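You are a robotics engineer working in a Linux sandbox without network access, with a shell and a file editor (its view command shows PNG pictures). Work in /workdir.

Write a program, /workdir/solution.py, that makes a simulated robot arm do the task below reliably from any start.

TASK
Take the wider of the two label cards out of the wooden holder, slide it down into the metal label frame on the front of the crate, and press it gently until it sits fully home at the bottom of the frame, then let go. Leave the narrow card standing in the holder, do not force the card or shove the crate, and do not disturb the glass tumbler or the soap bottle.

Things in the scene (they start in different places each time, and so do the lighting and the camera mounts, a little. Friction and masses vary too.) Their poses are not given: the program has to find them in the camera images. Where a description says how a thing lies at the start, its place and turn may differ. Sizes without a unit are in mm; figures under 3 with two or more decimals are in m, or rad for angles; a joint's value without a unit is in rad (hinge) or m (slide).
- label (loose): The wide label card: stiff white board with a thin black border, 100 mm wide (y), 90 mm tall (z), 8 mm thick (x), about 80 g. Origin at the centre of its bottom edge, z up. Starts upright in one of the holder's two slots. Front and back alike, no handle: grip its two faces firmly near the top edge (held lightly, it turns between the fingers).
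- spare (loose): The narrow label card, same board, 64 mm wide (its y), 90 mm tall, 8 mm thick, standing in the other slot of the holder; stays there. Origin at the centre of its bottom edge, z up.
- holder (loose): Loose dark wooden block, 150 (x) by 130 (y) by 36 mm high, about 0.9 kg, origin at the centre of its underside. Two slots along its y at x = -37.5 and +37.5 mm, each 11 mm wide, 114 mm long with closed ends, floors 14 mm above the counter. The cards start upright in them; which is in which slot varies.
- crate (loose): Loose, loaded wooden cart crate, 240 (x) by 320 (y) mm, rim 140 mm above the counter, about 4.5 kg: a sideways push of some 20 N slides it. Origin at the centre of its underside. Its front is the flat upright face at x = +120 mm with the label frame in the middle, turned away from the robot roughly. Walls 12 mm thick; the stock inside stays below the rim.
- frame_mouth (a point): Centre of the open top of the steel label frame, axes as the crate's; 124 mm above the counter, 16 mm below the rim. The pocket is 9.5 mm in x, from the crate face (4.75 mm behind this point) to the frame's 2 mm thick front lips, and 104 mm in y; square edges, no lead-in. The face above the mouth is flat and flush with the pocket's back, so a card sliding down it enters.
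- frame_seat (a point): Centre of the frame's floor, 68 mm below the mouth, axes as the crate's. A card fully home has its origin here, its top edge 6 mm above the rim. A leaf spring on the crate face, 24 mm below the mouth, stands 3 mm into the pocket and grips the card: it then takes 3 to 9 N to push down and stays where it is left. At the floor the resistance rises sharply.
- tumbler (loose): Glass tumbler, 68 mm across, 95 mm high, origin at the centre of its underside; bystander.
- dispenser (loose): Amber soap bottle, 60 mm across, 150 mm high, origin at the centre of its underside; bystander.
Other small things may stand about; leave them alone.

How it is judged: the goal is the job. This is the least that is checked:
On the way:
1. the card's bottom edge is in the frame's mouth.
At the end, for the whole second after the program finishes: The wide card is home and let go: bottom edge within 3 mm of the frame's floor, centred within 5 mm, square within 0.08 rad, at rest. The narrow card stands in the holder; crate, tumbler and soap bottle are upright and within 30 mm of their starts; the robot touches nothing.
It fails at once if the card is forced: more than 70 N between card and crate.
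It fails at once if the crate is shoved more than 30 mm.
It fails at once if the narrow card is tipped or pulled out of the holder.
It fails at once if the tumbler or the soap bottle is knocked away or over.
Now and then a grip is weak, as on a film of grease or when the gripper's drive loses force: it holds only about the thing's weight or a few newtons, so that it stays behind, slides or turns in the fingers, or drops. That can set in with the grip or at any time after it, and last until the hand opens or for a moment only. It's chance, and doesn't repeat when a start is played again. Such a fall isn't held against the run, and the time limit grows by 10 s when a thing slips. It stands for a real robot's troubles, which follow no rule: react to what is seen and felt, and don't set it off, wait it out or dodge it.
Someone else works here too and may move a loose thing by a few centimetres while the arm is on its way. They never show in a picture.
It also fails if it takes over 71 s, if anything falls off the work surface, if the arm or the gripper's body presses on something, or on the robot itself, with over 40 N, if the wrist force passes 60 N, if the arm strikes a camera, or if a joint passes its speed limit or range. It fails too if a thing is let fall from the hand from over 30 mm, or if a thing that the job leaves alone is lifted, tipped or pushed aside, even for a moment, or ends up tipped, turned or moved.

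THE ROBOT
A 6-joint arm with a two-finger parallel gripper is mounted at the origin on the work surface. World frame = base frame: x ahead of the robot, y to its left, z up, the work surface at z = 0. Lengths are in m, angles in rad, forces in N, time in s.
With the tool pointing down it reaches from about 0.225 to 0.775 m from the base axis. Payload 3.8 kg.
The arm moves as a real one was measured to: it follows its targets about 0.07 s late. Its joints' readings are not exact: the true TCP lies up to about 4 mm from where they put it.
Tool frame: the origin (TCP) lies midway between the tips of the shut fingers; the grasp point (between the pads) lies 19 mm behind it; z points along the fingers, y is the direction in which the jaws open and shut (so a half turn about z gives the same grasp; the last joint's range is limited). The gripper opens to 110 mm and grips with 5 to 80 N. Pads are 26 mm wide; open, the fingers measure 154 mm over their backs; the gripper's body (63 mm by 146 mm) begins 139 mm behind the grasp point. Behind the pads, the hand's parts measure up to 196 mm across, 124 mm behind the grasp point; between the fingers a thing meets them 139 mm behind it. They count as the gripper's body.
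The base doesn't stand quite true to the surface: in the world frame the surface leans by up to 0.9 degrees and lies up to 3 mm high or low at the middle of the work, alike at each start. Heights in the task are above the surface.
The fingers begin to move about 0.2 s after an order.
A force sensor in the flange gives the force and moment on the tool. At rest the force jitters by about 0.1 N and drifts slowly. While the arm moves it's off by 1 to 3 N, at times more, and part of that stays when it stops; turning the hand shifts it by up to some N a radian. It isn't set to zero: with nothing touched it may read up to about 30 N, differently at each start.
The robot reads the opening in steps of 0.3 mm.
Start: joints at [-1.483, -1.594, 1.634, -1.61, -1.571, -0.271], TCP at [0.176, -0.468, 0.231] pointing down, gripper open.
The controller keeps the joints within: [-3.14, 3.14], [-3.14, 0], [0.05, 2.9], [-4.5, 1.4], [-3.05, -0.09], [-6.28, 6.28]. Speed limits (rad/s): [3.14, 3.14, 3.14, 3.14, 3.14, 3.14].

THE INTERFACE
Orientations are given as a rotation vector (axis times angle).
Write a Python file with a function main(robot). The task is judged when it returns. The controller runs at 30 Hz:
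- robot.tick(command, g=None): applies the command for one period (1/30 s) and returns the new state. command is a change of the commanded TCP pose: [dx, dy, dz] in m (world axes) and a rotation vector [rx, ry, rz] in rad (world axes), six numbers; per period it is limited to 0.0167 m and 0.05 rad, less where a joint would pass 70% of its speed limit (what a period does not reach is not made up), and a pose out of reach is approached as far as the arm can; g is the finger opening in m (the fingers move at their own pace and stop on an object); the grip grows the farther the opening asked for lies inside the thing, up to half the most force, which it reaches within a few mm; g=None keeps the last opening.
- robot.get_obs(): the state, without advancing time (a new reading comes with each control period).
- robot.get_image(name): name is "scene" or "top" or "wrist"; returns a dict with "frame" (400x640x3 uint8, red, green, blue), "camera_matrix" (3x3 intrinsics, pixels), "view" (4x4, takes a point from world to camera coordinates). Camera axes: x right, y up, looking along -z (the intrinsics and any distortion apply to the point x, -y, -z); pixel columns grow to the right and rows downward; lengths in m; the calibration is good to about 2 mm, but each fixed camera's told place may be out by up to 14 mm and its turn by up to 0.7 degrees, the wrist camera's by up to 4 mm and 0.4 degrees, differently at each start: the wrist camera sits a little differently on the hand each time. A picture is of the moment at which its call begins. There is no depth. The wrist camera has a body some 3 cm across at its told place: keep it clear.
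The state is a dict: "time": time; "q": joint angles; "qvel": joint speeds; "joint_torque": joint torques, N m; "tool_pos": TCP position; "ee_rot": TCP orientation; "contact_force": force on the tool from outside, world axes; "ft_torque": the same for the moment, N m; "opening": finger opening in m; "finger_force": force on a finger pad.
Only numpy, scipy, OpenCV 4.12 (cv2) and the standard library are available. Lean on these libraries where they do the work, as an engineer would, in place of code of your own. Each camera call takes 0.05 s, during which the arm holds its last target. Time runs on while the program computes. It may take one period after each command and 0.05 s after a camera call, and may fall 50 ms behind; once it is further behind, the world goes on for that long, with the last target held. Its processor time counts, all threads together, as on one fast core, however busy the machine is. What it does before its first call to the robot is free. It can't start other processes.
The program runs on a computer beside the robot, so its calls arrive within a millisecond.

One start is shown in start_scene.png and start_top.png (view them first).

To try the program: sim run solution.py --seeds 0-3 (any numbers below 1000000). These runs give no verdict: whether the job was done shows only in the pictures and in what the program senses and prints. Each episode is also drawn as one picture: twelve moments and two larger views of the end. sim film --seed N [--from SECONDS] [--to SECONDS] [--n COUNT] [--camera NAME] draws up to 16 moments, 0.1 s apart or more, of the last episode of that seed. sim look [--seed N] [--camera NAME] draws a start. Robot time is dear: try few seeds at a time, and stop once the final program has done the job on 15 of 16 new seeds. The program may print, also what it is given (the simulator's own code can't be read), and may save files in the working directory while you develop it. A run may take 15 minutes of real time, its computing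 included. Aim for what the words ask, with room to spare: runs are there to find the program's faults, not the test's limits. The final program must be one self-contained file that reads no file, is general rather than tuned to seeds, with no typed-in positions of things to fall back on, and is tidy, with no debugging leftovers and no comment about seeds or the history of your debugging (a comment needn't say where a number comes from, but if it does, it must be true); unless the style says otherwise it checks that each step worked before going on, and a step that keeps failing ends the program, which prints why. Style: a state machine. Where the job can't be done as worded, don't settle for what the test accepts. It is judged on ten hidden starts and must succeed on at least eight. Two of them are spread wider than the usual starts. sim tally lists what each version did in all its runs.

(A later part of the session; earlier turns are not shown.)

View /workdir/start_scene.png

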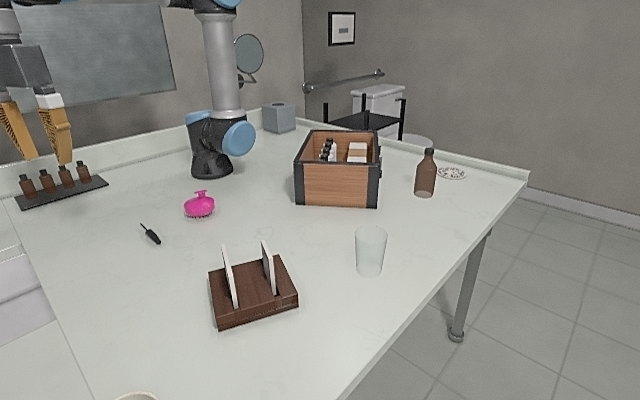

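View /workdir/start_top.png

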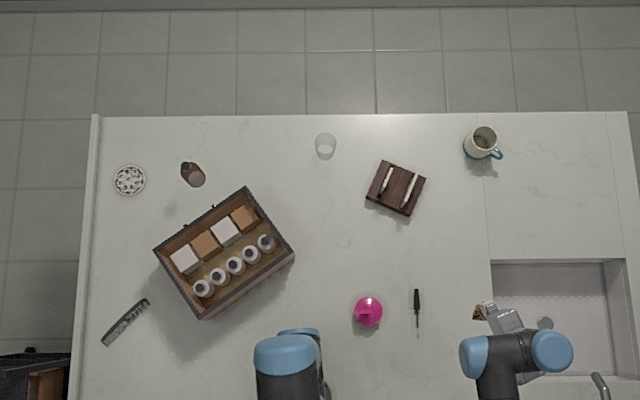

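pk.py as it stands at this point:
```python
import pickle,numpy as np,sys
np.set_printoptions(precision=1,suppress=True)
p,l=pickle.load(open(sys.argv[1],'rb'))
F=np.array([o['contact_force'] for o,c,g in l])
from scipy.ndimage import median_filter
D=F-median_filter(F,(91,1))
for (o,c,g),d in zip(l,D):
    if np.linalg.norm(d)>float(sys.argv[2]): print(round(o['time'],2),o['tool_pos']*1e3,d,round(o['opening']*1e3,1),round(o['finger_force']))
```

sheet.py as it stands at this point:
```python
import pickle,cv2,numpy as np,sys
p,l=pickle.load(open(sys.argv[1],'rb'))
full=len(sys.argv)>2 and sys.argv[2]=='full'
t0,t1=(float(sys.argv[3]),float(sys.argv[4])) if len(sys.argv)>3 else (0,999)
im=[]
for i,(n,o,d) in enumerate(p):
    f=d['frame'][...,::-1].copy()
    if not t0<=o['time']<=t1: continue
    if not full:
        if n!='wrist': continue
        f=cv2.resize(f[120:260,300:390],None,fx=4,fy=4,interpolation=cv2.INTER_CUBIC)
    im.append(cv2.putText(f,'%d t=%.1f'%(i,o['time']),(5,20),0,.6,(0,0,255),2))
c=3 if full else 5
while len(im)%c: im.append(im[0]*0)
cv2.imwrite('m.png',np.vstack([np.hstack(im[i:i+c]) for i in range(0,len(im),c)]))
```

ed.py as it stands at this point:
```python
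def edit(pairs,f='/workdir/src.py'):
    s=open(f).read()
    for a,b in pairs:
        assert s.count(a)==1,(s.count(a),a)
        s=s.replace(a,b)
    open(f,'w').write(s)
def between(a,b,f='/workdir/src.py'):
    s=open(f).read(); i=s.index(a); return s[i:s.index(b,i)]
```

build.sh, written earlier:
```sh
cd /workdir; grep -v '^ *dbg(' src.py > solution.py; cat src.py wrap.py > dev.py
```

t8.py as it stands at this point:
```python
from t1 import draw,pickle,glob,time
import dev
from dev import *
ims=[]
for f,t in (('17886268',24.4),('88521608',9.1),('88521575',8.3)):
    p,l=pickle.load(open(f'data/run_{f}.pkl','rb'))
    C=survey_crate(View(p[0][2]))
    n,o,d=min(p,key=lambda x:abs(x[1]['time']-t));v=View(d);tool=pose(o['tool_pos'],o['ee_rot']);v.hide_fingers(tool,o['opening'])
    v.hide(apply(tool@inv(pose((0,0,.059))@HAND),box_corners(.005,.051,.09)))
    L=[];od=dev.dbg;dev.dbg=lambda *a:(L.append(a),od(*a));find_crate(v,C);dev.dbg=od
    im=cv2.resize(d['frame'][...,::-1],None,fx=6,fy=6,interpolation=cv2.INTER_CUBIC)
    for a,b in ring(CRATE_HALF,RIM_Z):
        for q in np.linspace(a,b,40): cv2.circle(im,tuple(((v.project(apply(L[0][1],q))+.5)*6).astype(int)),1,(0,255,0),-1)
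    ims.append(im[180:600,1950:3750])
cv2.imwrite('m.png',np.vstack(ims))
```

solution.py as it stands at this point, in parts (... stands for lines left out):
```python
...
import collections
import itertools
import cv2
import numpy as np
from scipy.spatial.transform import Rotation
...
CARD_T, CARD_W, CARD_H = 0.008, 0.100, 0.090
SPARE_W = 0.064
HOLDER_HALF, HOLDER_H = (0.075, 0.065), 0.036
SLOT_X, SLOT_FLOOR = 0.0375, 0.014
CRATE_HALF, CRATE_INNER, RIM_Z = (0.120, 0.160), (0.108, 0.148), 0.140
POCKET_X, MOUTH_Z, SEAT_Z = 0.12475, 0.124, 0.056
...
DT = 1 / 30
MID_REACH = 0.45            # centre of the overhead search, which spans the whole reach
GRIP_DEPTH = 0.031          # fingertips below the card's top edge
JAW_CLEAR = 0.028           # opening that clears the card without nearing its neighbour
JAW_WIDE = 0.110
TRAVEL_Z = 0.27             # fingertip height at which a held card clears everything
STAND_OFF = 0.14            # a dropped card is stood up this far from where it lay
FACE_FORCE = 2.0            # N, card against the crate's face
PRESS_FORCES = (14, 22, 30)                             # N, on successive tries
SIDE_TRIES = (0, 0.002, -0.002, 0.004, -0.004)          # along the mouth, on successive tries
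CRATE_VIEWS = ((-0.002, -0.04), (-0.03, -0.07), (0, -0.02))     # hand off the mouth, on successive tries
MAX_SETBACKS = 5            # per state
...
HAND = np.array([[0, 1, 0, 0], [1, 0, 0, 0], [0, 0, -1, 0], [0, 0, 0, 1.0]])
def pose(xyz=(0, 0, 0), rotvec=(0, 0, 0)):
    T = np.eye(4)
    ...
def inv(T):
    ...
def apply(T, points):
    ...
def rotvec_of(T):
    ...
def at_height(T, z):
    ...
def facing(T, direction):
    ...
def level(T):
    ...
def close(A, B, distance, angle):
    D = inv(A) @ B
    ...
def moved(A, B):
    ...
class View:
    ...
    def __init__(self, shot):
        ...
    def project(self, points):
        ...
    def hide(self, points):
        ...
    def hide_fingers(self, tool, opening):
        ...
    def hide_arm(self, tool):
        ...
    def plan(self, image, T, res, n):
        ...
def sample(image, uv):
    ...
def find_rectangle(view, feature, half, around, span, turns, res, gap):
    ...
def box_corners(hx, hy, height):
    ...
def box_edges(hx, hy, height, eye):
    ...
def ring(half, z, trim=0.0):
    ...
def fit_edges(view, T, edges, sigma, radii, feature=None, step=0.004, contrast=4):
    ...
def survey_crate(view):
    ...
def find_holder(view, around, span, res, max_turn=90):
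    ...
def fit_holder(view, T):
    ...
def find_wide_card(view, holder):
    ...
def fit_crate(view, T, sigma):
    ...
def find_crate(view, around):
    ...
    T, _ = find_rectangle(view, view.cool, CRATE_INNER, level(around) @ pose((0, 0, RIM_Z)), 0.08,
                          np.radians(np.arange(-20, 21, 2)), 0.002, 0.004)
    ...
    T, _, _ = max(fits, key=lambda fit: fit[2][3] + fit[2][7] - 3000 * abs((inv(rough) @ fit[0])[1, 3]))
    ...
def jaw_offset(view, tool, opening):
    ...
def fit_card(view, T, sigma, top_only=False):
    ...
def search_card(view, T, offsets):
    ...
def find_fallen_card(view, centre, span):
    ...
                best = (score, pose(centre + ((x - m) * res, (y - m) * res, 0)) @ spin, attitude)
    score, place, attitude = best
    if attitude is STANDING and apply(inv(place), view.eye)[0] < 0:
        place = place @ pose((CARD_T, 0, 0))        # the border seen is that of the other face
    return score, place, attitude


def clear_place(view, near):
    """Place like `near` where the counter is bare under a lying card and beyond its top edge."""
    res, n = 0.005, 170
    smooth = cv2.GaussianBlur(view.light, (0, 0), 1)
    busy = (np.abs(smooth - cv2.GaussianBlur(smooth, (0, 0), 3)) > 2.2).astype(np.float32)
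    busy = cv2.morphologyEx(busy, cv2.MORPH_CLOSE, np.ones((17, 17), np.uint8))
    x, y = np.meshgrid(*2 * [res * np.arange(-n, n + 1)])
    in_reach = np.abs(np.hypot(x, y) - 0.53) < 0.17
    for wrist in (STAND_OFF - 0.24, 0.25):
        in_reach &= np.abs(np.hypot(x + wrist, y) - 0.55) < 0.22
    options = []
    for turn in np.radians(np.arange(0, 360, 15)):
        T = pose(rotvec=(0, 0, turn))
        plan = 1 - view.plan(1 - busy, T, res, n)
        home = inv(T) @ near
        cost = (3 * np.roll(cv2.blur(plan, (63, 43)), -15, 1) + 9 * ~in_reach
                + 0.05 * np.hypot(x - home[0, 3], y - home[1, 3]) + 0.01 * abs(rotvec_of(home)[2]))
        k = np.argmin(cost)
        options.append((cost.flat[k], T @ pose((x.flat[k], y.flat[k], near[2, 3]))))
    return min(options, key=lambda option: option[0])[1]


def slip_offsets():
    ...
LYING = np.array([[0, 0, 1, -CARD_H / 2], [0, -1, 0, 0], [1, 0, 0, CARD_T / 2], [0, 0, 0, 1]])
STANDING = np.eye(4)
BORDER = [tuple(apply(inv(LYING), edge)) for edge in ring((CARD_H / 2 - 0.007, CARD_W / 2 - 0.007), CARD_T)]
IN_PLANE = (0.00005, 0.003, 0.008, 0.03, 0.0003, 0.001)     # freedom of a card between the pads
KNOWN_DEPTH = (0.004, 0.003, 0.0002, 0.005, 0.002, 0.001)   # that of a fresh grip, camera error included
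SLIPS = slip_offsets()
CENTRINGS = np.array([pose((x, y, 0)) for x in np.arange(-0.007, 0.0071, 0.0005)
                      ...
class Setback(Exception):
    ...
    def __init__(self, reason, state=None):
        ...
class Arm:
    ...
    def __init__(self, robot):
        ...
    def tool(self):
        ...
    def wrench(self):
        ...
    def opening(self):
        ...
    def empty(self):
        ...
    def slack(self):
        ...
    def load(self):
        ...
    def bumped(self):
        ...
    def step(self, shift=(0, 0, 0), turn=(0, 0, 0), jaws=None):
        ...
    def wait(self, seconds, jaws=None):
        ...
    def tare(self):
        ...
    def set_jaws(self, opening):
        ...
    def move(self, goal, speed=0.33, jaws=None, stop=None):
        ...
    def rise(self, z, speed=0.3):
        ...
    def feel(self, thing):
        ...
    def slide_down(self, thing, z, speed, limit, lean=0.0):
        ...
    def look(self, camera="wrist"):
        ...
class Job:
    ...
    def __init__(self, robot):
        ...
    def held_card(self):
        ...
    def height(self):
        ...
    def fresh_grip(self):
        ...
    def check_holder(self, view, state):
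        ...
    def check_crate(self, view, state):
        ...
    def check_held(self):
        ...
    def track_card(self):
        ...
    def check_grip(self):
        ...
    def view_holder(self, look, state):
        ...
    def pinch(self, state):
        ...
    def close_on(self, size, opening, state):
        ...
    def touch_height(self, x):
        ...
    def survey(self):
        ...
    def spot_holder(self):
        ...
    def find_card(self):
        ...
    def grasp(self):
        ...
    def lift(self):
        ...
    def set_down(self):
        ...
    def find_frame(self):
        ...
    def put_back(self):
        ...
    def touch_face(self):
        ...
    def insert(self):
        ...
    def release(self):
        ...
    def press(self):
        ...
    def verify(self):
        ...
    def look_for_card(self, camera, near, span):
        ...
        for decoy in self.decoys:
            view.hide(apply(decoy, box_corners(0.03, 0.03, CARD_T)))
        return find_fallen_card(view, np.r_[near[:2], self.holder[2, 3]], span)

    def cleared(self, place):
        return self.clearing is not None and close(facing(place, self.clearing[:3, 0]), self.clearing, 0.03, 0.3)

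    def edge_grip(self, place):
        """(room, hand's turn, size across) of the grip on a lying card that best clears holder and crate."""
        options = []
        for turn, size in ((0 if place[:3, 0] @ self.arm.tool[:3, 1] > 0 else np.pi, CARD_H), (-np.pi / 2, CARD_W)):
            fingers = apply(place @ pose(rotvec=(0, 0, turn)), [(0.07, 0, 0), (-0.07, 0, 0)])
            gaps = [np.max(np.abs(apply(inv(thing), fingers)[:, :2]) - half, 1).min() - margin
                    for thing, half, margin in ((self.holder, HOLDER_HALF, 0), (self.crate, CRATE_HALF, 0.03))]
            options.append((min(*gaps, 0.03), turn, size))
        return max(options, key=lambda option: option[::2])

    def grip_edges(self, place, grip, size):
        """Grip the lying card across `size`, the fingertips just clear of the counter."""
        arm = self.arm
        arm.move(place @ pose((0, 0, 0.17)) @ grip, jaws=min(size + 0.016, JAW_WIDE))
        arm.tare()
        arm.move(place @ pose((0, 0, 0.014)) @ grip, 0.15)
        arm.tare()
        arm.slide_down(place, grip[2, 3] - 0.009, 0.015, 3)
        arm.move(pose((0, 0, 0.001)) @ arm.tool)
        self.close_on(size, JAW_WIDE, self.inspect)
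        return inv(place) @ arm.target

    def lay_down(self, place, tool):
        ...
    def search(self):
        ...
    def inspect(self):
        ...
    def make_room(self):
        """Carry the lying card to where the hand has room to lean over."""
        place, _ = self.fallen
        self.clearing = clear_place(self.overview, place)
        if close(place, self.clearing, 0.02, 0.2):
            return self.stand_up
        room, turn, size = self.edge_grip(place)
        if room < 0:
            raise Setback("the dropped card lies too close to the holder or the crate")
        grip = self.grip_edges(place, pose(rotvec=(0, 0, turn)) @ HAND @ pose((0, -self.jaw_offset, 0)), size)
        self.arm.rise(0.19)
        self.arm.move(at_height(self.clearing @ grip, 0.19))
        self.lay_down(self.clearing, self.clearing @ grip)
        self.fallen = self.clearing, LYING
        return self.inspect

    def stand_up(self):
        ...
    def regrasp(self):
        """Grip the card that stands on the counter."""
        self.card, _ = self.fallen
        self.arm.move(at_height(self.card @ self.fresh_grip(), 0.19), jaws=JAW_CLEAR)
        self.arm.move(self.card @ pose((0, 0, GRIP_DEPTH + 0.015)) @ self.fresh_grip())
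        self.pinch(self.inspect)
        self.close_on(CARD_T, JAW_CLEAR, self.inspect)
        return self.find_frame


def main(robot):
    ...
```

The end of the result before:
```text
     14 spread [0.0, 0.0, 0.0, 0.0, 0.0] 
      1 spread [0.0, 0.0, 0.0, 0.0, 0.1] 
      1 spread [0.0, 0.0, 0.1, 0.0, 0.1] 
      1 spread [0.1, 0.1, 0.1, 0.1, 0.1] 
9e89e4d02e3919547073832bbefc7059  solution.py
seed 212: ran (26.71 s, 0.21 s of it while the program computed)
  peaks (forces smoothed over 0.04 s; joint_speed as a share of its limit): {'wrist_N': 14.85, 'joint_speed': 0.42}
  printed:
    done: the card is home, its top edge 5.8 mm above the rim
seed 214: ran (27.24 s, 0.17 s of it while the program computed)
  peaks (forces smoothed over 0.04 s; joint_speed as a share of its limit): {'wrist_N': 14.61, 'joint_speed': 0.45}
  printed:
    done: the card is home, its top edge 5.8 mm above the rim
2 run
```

```bash
cd /workdir; for r in 300-303 304-307; do sim run solution.py --seeds $r | grep -vE "drawn|printed"; done
```

```text
seed 300: ran (26.42 s, 0.18 s of it while the program computed)
  peaks (forces smoothed over 0.04 s; joint_speed as a share of its limit): {'wrist_N': 14.43, 'joint_speed': 0.51}
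    done: the card is home, its top edge 5.8 mm above the rim
seed 301: ran (33.3 s, 0.17 s of it while the program computed)
  peaks (forces smoothed over 0.04 s; joint_speed as a share of its limit): {'wrist_N': 15.42, 'joint_speed': 0.46}
    lift: the grip has gone slack; on to set_down
    done: the card is home, its top edge 5.7 mm above the rim
seed 302: ran (27.27 s, 0.28 s of it while the program computed)
  peaks (forces smoothed over 0.04 s; joint_speed as a share of its limit): {'wrist_N': 13.3, 'joint_speed': 0.48}
    done: the card is home, its top edge 5.8 mm above the rim
seed 303: ran (27.02 s, 0.15 s of it while the program computed)
  peaks (forces smoothed over 0.04 s; joint_speed as a share of its limit): {'wrist_N': 14.38, 'joint_speed': 0.4}
    done: the card is home, its top edge 6.0 mm above the rim
4 run
seed 304: ran (26.2 s, 0.33 s of it while the program computed)
  peaks (forces smoothed over 0.04 s; joint_speed as a share of its limit): {'wrist_N': 14.97, 'joint_speed': 0.58}
    done: the card is home, its top edge 5.8 mm above the rim
seed 305: ran (27.37 s, 0.23 s of it while the program computed)
  peaks (forces smoothed over 0.04 s; joint_speed as a share of its limit): {'wrist_N': 14.1, 'joint_speed': 0.38}
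    done: the card is home, its top edge 6.0 mm above the rim
seed 306: ran (26.81 s, 0.31 s of it while the program computed)
  peaks (forces smoothed over 0.04 s; joint_speed as a share of its limit): {'wrist_N': 15.15, 'joint_speed': 0.31}
    done: the card is home, its top edge 5.8 mm above the rim
seed 307: ran (29.52 s, 0.24 s of it while the program computed)
  peaks (forces smoothed over 0.04 s; joint_speed as a share of its limit): {'wrist_N': 14.68, 'joint_speed': 0.45}
    done: the card is home, its top edge 6.0 mm above the rim
4 run
```

```bash
cd /workdir; for r in 308-311 312-315; do sim run solution.py --seeds $r | grep -vE "drawn|printed"; done
```

```text
seed 308: ran (27.91 s, 0.44 s of it while the program computed)
  peaks (forces smoothed over 0.04 s; joint_speed as a share of its limit): {'wrist_N': 14.57, 'joint_speed': 0.55}
    done: the card is home, its top edge 5.8 mm above the rim
seed 309: ran (36.22 s, 0.17 s of it while the program computed)
  peaks (forces smoothed over 0.04 s; joint_speed as a share of its limit): {'wrist_N': 15.38, 'joint_speed': 0.34}
    lift: the grip has gone slack; on to set_down
    done: the card is home, its top edge 5.5 mm above the rim
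seed 310: ran (26.97 s, 0.17 s of it while the program computed)
  peaks (forces smoothed over 0.04 s; joint_speed as a share of its limit): {'wrist_N': 14.87, 'joint_speed': 0.52}
    done: the card is home, its top edge 5.8 mm above the rim
seed 311: ran (26.52 s, 0.18 s of it while the program computed)
  peaks (forces smoothed over 0.04 s; joint_speed as a share of its limit): {'wrist_N': 14.94, 'joint_speed': 0.43}
    done: the card is home, its top edge 6.0 mm above the rim
4 run
seed 312: ran (27.03 s, 0.23 s of it while the program computed)
  peaks (forces smoothed over 0.04 s; joint_speed as a share of its limit): {'wrist_N': 14.47, 'joint_speed': 0.52}
    done: the card is home, its top edge 6.0 mm above the rim
seed 313: ran (32.99 s, 0.26 s of it while the program computed)
  peaks (forces smoothed over 0.04 s; joint_speed as a share of its limit): {'wrist_N': 15.94, 'joint_speed': 0.35}
    lift: the grip has gone slack; on to set_down
    done: the card is home, its top edge 5.7 mm above the rim
seed 314: ran (27.1 s, 0.2 s of it while the program computed)
  peaks (forces smoothed over 0.04 s; joint_speed as a share of its limit): {'wrist_N': 13.6, 'joint_speed': 0.35}
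    done: the card is home, its top edge 6.0 mm above the rim
seed 315: ran (35.18 s, 0.34 s of it while the program computed)
  peaks (forces smoothed over 0.04 s; joint_speed as a share of its limit): {'wrist_N': 13.58, 'joint_speed': 0.48}
    grasp: the fingers did not close firmly on the card; on to find_card
    done: the card is home, its top edge 5.8 mm above the rim
4 run
```

```bash
cd /workdir; python3 - <<'E'
import cv2,glob,numpy as np
D=[]
for s in range(300,316):
    im=cv2.imread(glob.glob(f'pics/film_*_{s}.png')[0])
    a,b=im[:225,:300],im[450:675,900:]
    D.append(cv2.putText(cv2.resize(np.dstack([a[...,1],b[...,1],a[...,1]]),None,fx=1.6,fy=1.6,interpolation=cv2.INTER_CUBIC),str(s),(5,340),0,.7,(0,0,255),2))
cv2.imwrite('m2.png',np.vstack([np.hstack(D[i:i+4]) for i in range(0,16,4)]))
E
md5sum solution.py; grep -nE "dbg|seed|open\(|pickle" solution.py; grep -n "^import\|^from" solution.py; sed -n 1,42p solution.py; sim tally
```

View /workdir/m2.png

```text
9e89e4d02e3919547073832bbefc7059  solution.py
8:import collections
9:import itertools
11:import cv2
12:import numpy as np
13:from scipy.spatial.transform import Rotation
"""Move the wide label card from its holder into the crate's label frame.

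The overhead camera finds the holder and the crate roughly; the wrist camera measures them, and
the card in the fingers, by fitting their edges. The card is laid against the crate's face and slid
down by feel until the fingers near the rim, then let go and pressed home with the shut fingertips.
A card that slips is measured or gripped afresh; one that drops on the counter is stood up and retaken.
"""
import collections
import itertools

import cv2
import numpy as np
from scipy.spatial.transform import Rotation

cv2.setNumThreads(1)

# Dimensions of the things, in metres.
CARD_T, CARD_W, CARD_H = 0.008, 0.100, 0.090
SPARE_W = 0.064
HOLDER_HALF, HOLDER_H = (0.075, 0.065), 0.036
SLOT_X, SLOT_FLOOR = 0.0375, 0.014
CRATE_HALF, CRATE_INNER, RIM_Z = (0.120, 0.160), (0.108, 0.148), 0.140
POCKET_X, MOUTH_Z, SEAT_Z = 0.12475, 0.124, 0.056

# How the job is done.
DT = 1 / 30
MID_REACH = 0.45            # centre of the overhead search, which spans the whole reach
GRIP_DEPTH = 0.031          # fingertips below the card's top edge
JAW_CLEAR = 0.028           # opening that clears the card without nearing its neighbour
JAW_WIDE = 0.110
TRAVEL_Z = 0.27             # fingertip height at which a held card clears everything
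STAND_OFF = 0.14            # a dropped card is stood up this far from where it lay
FACE_FORCE = 2.0            # N, card against the crate's face
PRESS_FORCES = (14, 22, 30)                             # N, on successive tries
SIDE_TRIES = (0, 0.002, -0.002, 0.004, -0.004)          # along the mouth, on successive tries
CRATE_VIEWS = ((-0.002, -0.04), (-0.03, -0.07), (0, -0.02))     # hand off the mouth, on successive tries
MAX_SETBACKS = 5            # per state

# Tool pointing down, its jaws moving along the x axis of the thing it works on.
HAND = np.array([[0, 1, 0, 0], [1, 0, 0, 0], [0, 0, -1, 0], [0, 0, 0, 1.0]])


versions 1-1: 2 runs
version 2, p1.py: 1 runs, on seeds 1; peak wrist force 3 N, highest fall 0 mm, largest shift of a thing to be left alone 0 mm
version 3, p2.py: 1 runs, on seeds 1; peak wrist force 22 N, highest fall 0 mm, largest shift of a thing to be left alone 0 mm
version 4, dev.py: 2 runs, on seeds 13,20; peak wrist force 14 N, highest fall 0 mm, largest shift of a thing to be left alone 0 mm
version 5, dev.py: 6 runs, on seeds 0,4,11,16,20,31; peak wrist force 16 N, highest fall 0 mm, largest shift of a thing to be left alone 0 mm
version 6, test1.py: 1 runs, on seeds 2; peak wrist force 34 N, highest fall 0 mm, largest shift of a thing to be left alone 0 mm
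version 7, test2.py: 3 runs, on seeds 8-9,18; peak wrist force 6 N, highest fall 137 mm, largest shift of a thing to be left alone 0 mm
version 8, test2.py: 1 runs, on seeds 9; peak wrist force 57 N, highest fall 148 mm, largest shift of a thing to be left alone 12 mm
version 9, test2.py: 2 runs, on seeds 8,18; peak wrist force 14 N, highest fall 148 mm, largest shift of a thing to be left alone 104 mm
version 10, test1.py: 1 runs, on seeds 2; peak wrist force 15 N, highest fall 0 mm, largest shift of a thing to be left alone 0 mm
version 11, dev.py: 4 runs, on seeds 100-103; peak wrist force 15 N, highest fall 0 mm, largest shift of a thing to be left alone 0 mm
version 12, solution.py: 16 runs, on seeds 200-215; peak wrist force 15 N, highest fall 0 mm, largest shift of a thing to be left alone 0 mm
version 13, solution.py as it stands: 18 runs, on seeds 212,214,300-315; peak wrist force 16 N, highest fall 0 mm, largest shift of a thing to be left alone 0 mm
```

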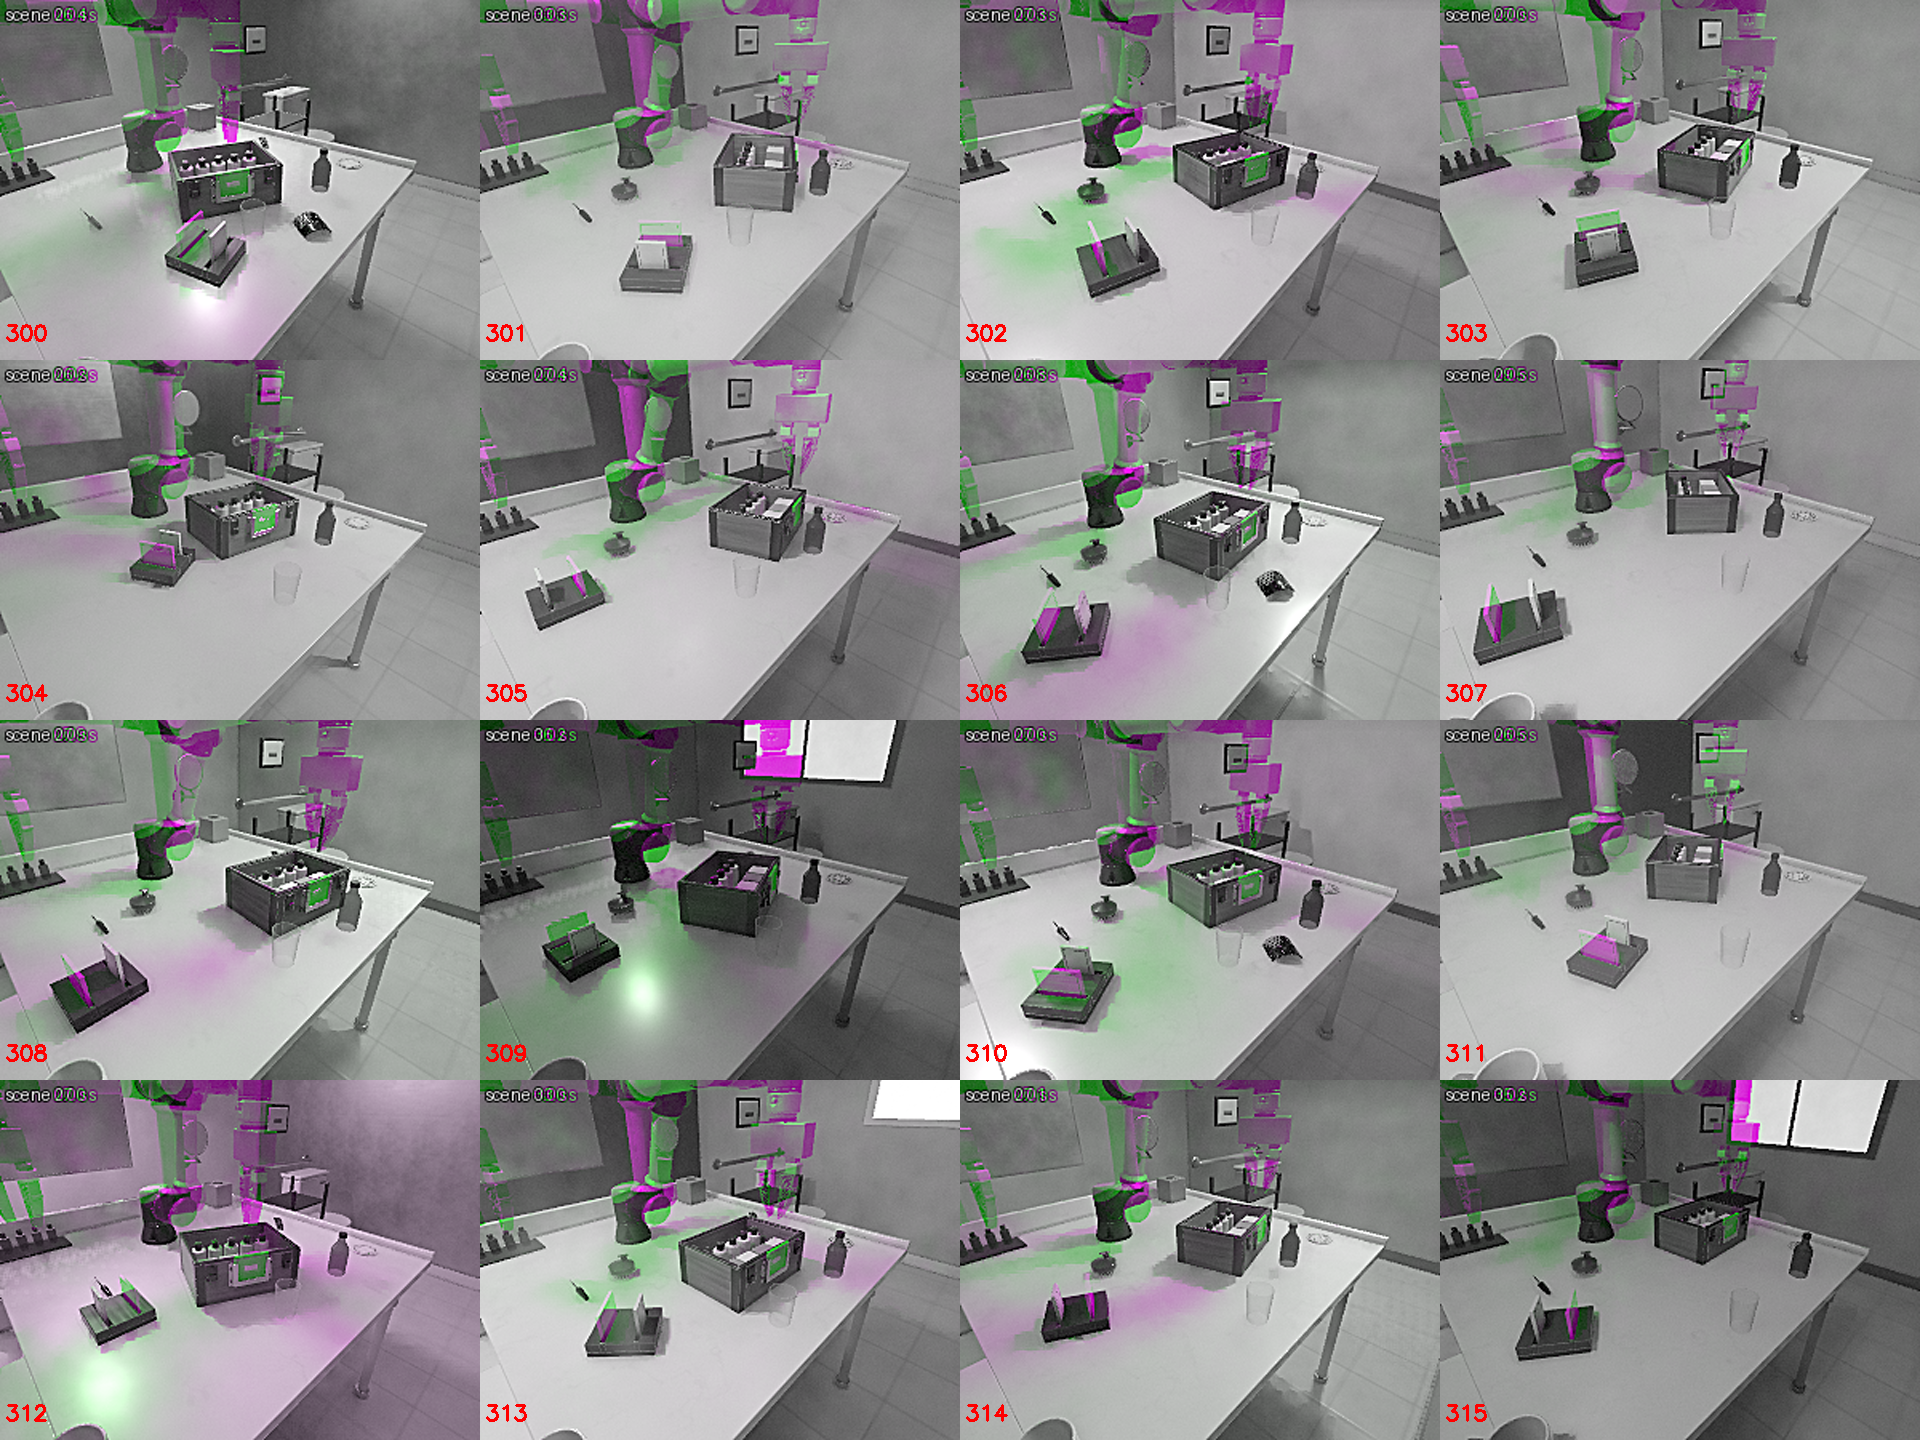

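```bash
cd /workdir; python3 pk.py data/run_17802915.pkl 3.5 | awk '$1<45' | awk 'NR%3==1' | head -30; python3 -c "
import cv2,numpy as np
cv2.imwrite('m.png',np.vstack([cv2.resize(cv2.imread(f'pics/film_19_{s}.png')[:675],None,fx=1.4,fy=1.4) for s in (8,18)]))"; cp m.png m2.png; python3 sheet.py data/run_17802915.pkl full 7.5 44
```

View /workdir/m2.png

View /workdir/m.png

```text
0.5 [ 199.6 -457.4  231. ] [-3.  -1.8  1.1] 84.7 0
7.97 [ 582.1 -189.5  249.9] [-1.1  3.4 -2.1] 0.7 0
12.55 [ 592.7 -119.4  234.4] [-1.4 -1.9 -2.8] 27.9 0
17.28 [649.6 -80.7   3.8] [-2.3 -0.8  5.3] 101.8 40
17.48 [649.6 -80.8   4.5] [ 0.8 -0.3 -4. ] 100.8 41
17.58 [648.9 -80.5  11.2] [-0.4  1.8 -5.1] 100.1 41
17.68 [648.9 -80.5  29.5] [-0.8  0.4 -4.9] 99.5 42
18.15 [649.7 -80.7 163.8] [0.4 1.2 4.6] 99.5 42
18.25 [649.8 -80.7 182.3] [-0.8 -0.7  3.9] 99.5 42
23.58 [610.5 -88.5 165.4] [ 1.1 -1.3  3.6] 109.9 0
28.7 [595.9 -92.    6.3] [-0.9 -0.1  3.6] 109.9 2
29.83 [595.6 -91.9  31.7] [-1.2  0.2 -4.3] 95.4 40
38.58 [463.3 -89.9 127.2] [-1.6 -1.  -3.3] 27.9 0
41.18 [463.  -89.8  80.5] [ 0.3  0.3 -4.4] 6.0 40
```

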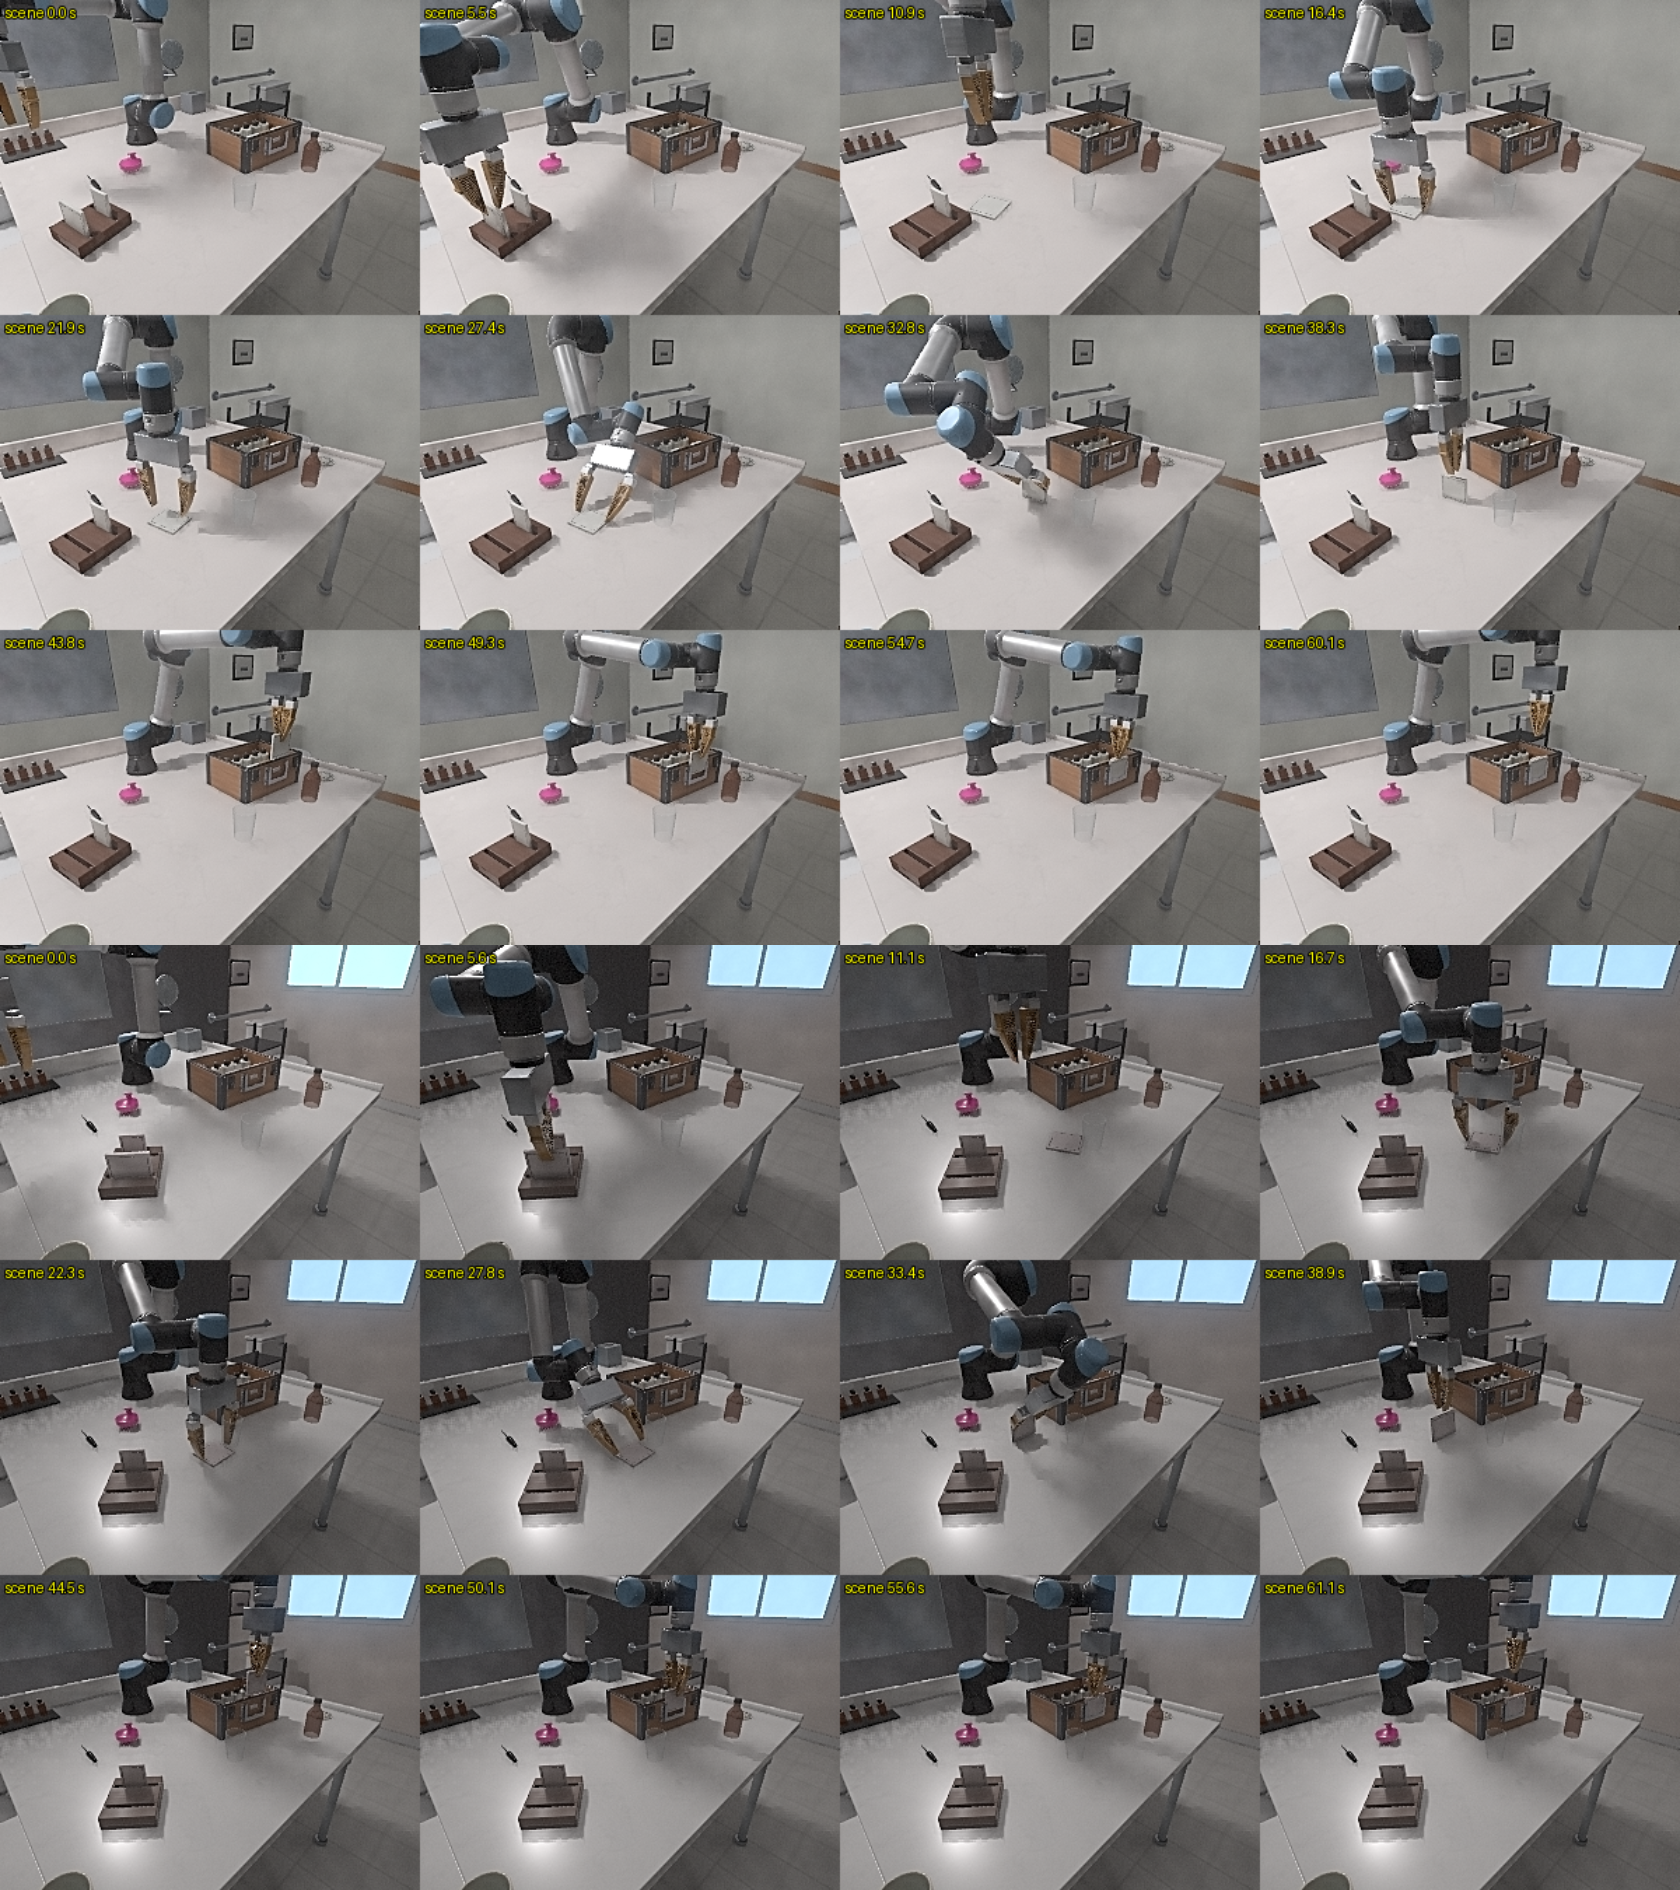

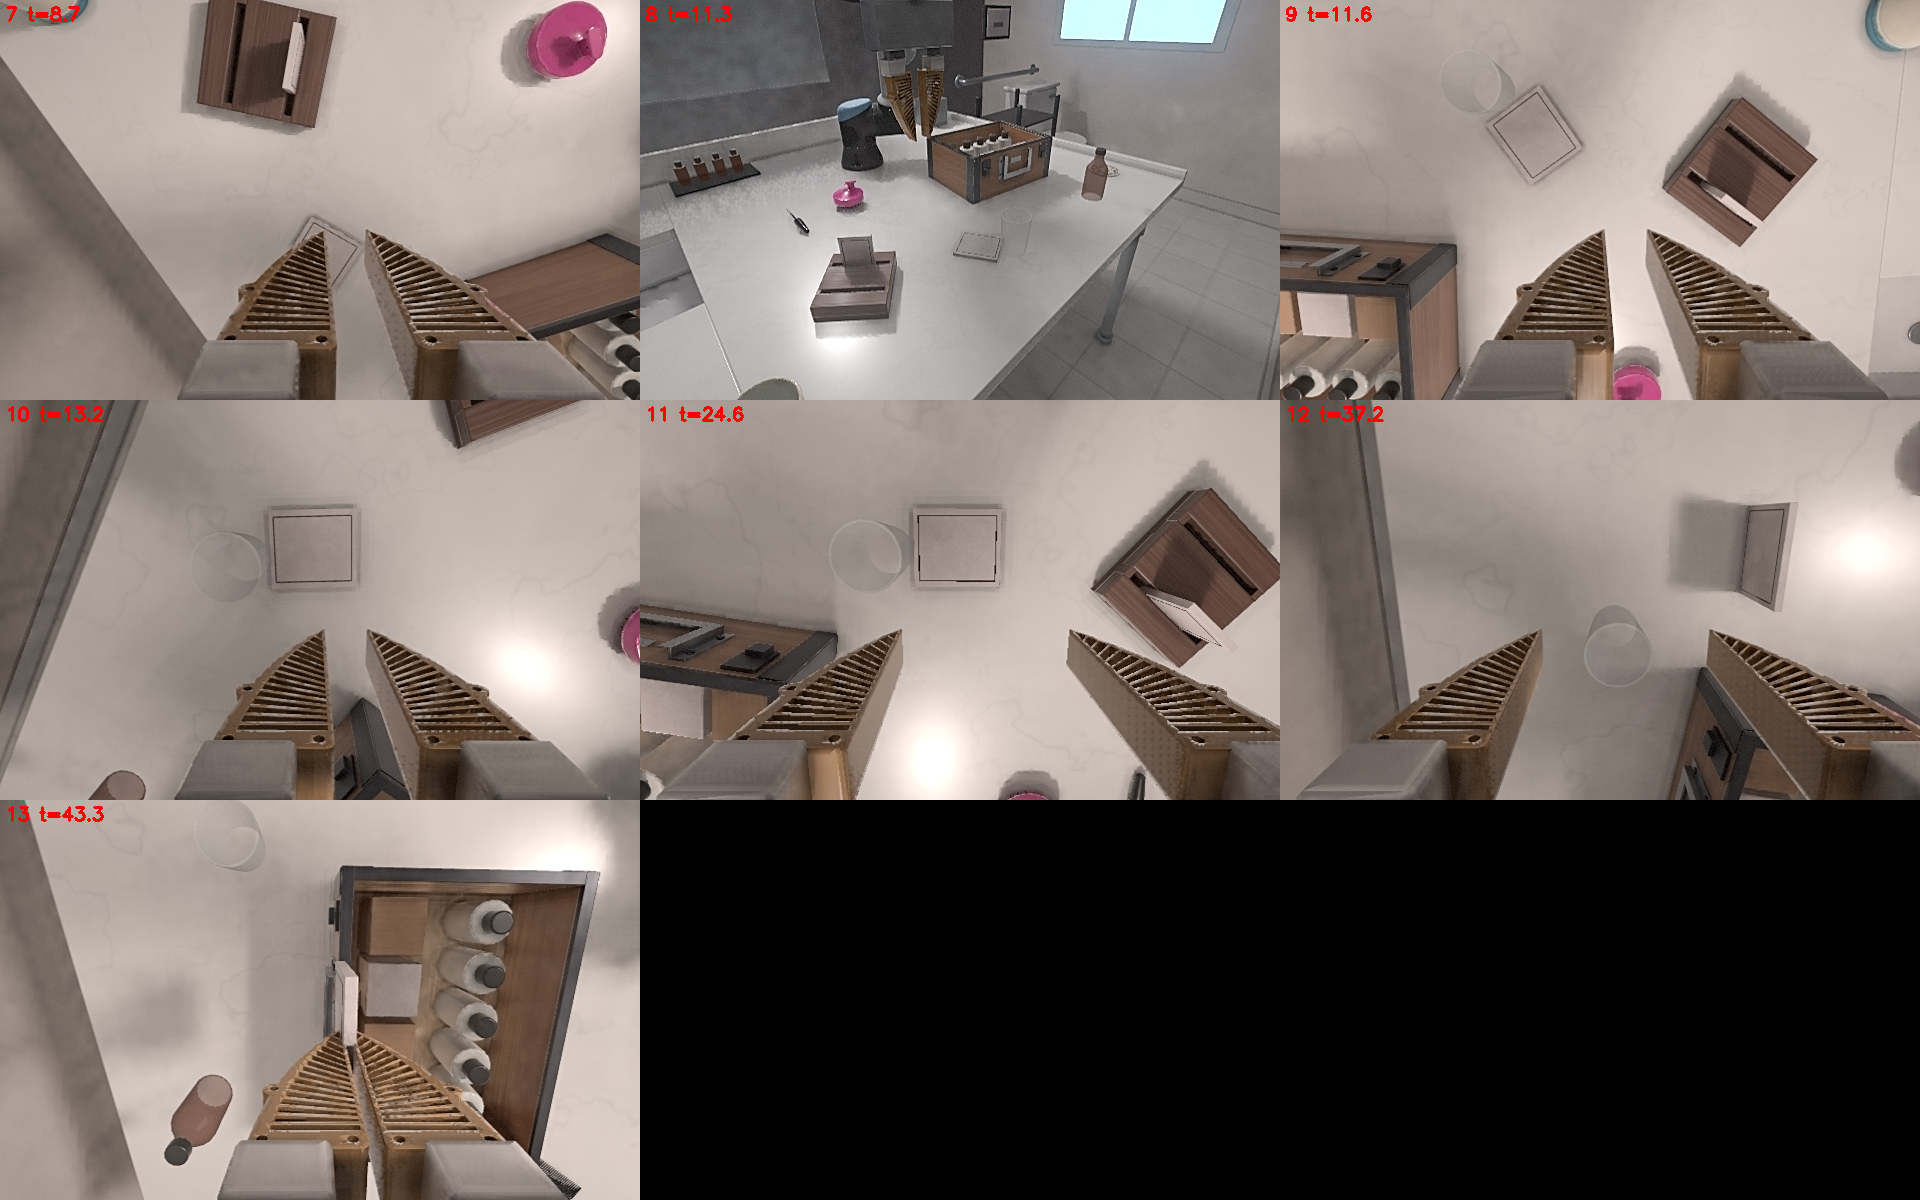

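```bash
cd /workdir; python3 - <<'E'
from ed import *
edit([
(between("    smooth = cv2.GaussianBlur(view.light","    x, y = np.meshgrid(*2 * [res * np.arange(-n"),"    busy = clutter(view)\n"),
("def clear_place(",'''def clutter(view):
    """Mask of where the overhead picture shows anything but bare counter, the faint glass included."""
    smooth = cv2.GaussianBlur(view.light, (0, 0), 1)
    busy = (np.abs(smooth - cv2.GaussianBlur(smooth, (0, 0), 3)) > 1.6).astype(np.float32)
    return cv2.morphologyEx(busy, cv2.MORPH_CLOSE, np.ones((19, 19), np.uint8))


def clear_place('''),
(between("    def edge_grip","    def grip_edges"),'''    def room(self, T, reach):
        """Room for fingers coming down `reach` to either side along T's x; negative if there is none."""
        view = self.overview
        fingers = apply(T, [(side * (reach + x), y, 0) for side in (-1, 1)
                            for x in (0, -0.01, 0.01, 0.02) for y in (0, -0.015, 0.015)]).reshape(2, -1, 3)
        bystanders = clutter(view) * cv2.erode(view.usable, np.ones((25, 25), np.uint8))
        if sample(bystanders, view.project(fingers)).mean(1).max() > 0.15:
            return -1
        gaps = [np.max(np.abs(apply(inv(thing), fingers[:, 0])[:, :2]) - half, 1).min() - margin
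                for thing, half, margin in ((self.holder, HOLDER_HALF, 0), (self.crate, CRATE_HALF, 0.03))]
        return min(*gaps, 0.03)

    def edge_grip(self, place):
        """(room, hand's turn, size across) of the grip on a lying card that has the most room."""
        turns = ((0 if place[:3, 0] @ self.arm.tool[:3, 1] > 0 else np.pi, CARD_H), (-np.pi / 2, CARD_W))
        options = [(self.room(place @ pose(rotvec=(0, 0, turn)), 0.07), turn, size) for turn, size in turns]
        return max(options, key=lambda option: option[::2])

'''),
("the dropped card lies too close to the holder or the crate","the dropped card lies too close to other things to be picked up"),
('''        self.card, _ = self.fallen
''','''        self.card, _ = self.fallen
        if self.room(self.card, 0.02) < 0:
            raise Setback("the dropped card stands too close to other things to be picked up")
'''),
])
E
sh build.sh; python3 - <<'E'
import pickle,glob
from solution import *
p,l=pickle.load(open('data/run_17802915.pkl','rb'));d=p[0][2];out=[]
for f in open('looks.txt'):
    im=cv2.imread(f.strip());b=clutter(View(dict(d,frame=im[...,::-1])));im[b>0,0]=255;out.append(im[80:340,100:500])
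cv2.imwrite('m.png',np.vstack([np.hstack(out[i:i+4]) for i in range(0,24,4)]))
for f,P in (('17802915',pose((.648,-.0813,.002),(0,0,np.radians(120)))),('17802899',pose((.5037,-.269,.001),(0,0,np.radians(114)))),('16052709',pose((.524,-.111,.002),(0,0,np.radians(48))))):
    p,l=pickle.load(open(f'data/run_{f}.pkl','rb'))
    class R:
        get_obs=lambda s:p[0][1]; get_image=lambda s,n:p[0][2]
    j=Job(R());j.survey();j.spot_holder();print(f,j.room(P,.07),j.room(P@pose(rotvec=(0,0,1.57)),.07),j.edge_grip(P),clear_place(j.overview,P)[:2,[0,3]].round(2).T)
E
```

View /workdir/m.png

```text
17802915 0.03 -1 (0.03, 3.141592653589793, 0.09) [[-1.    0.  ]
 [ 0.59 -0.11]]
17802899 0.012243105554326075 0.03 (0.03, -1.5707963267948966, 0.1) [[-0.26  0.97]
 [ 0.55 -0.22]]
16052709 0.03 -1 (0.03, 0, 0.09) [[ 0.97 -0.26]
 [ 0.12  0.4 ]]
```

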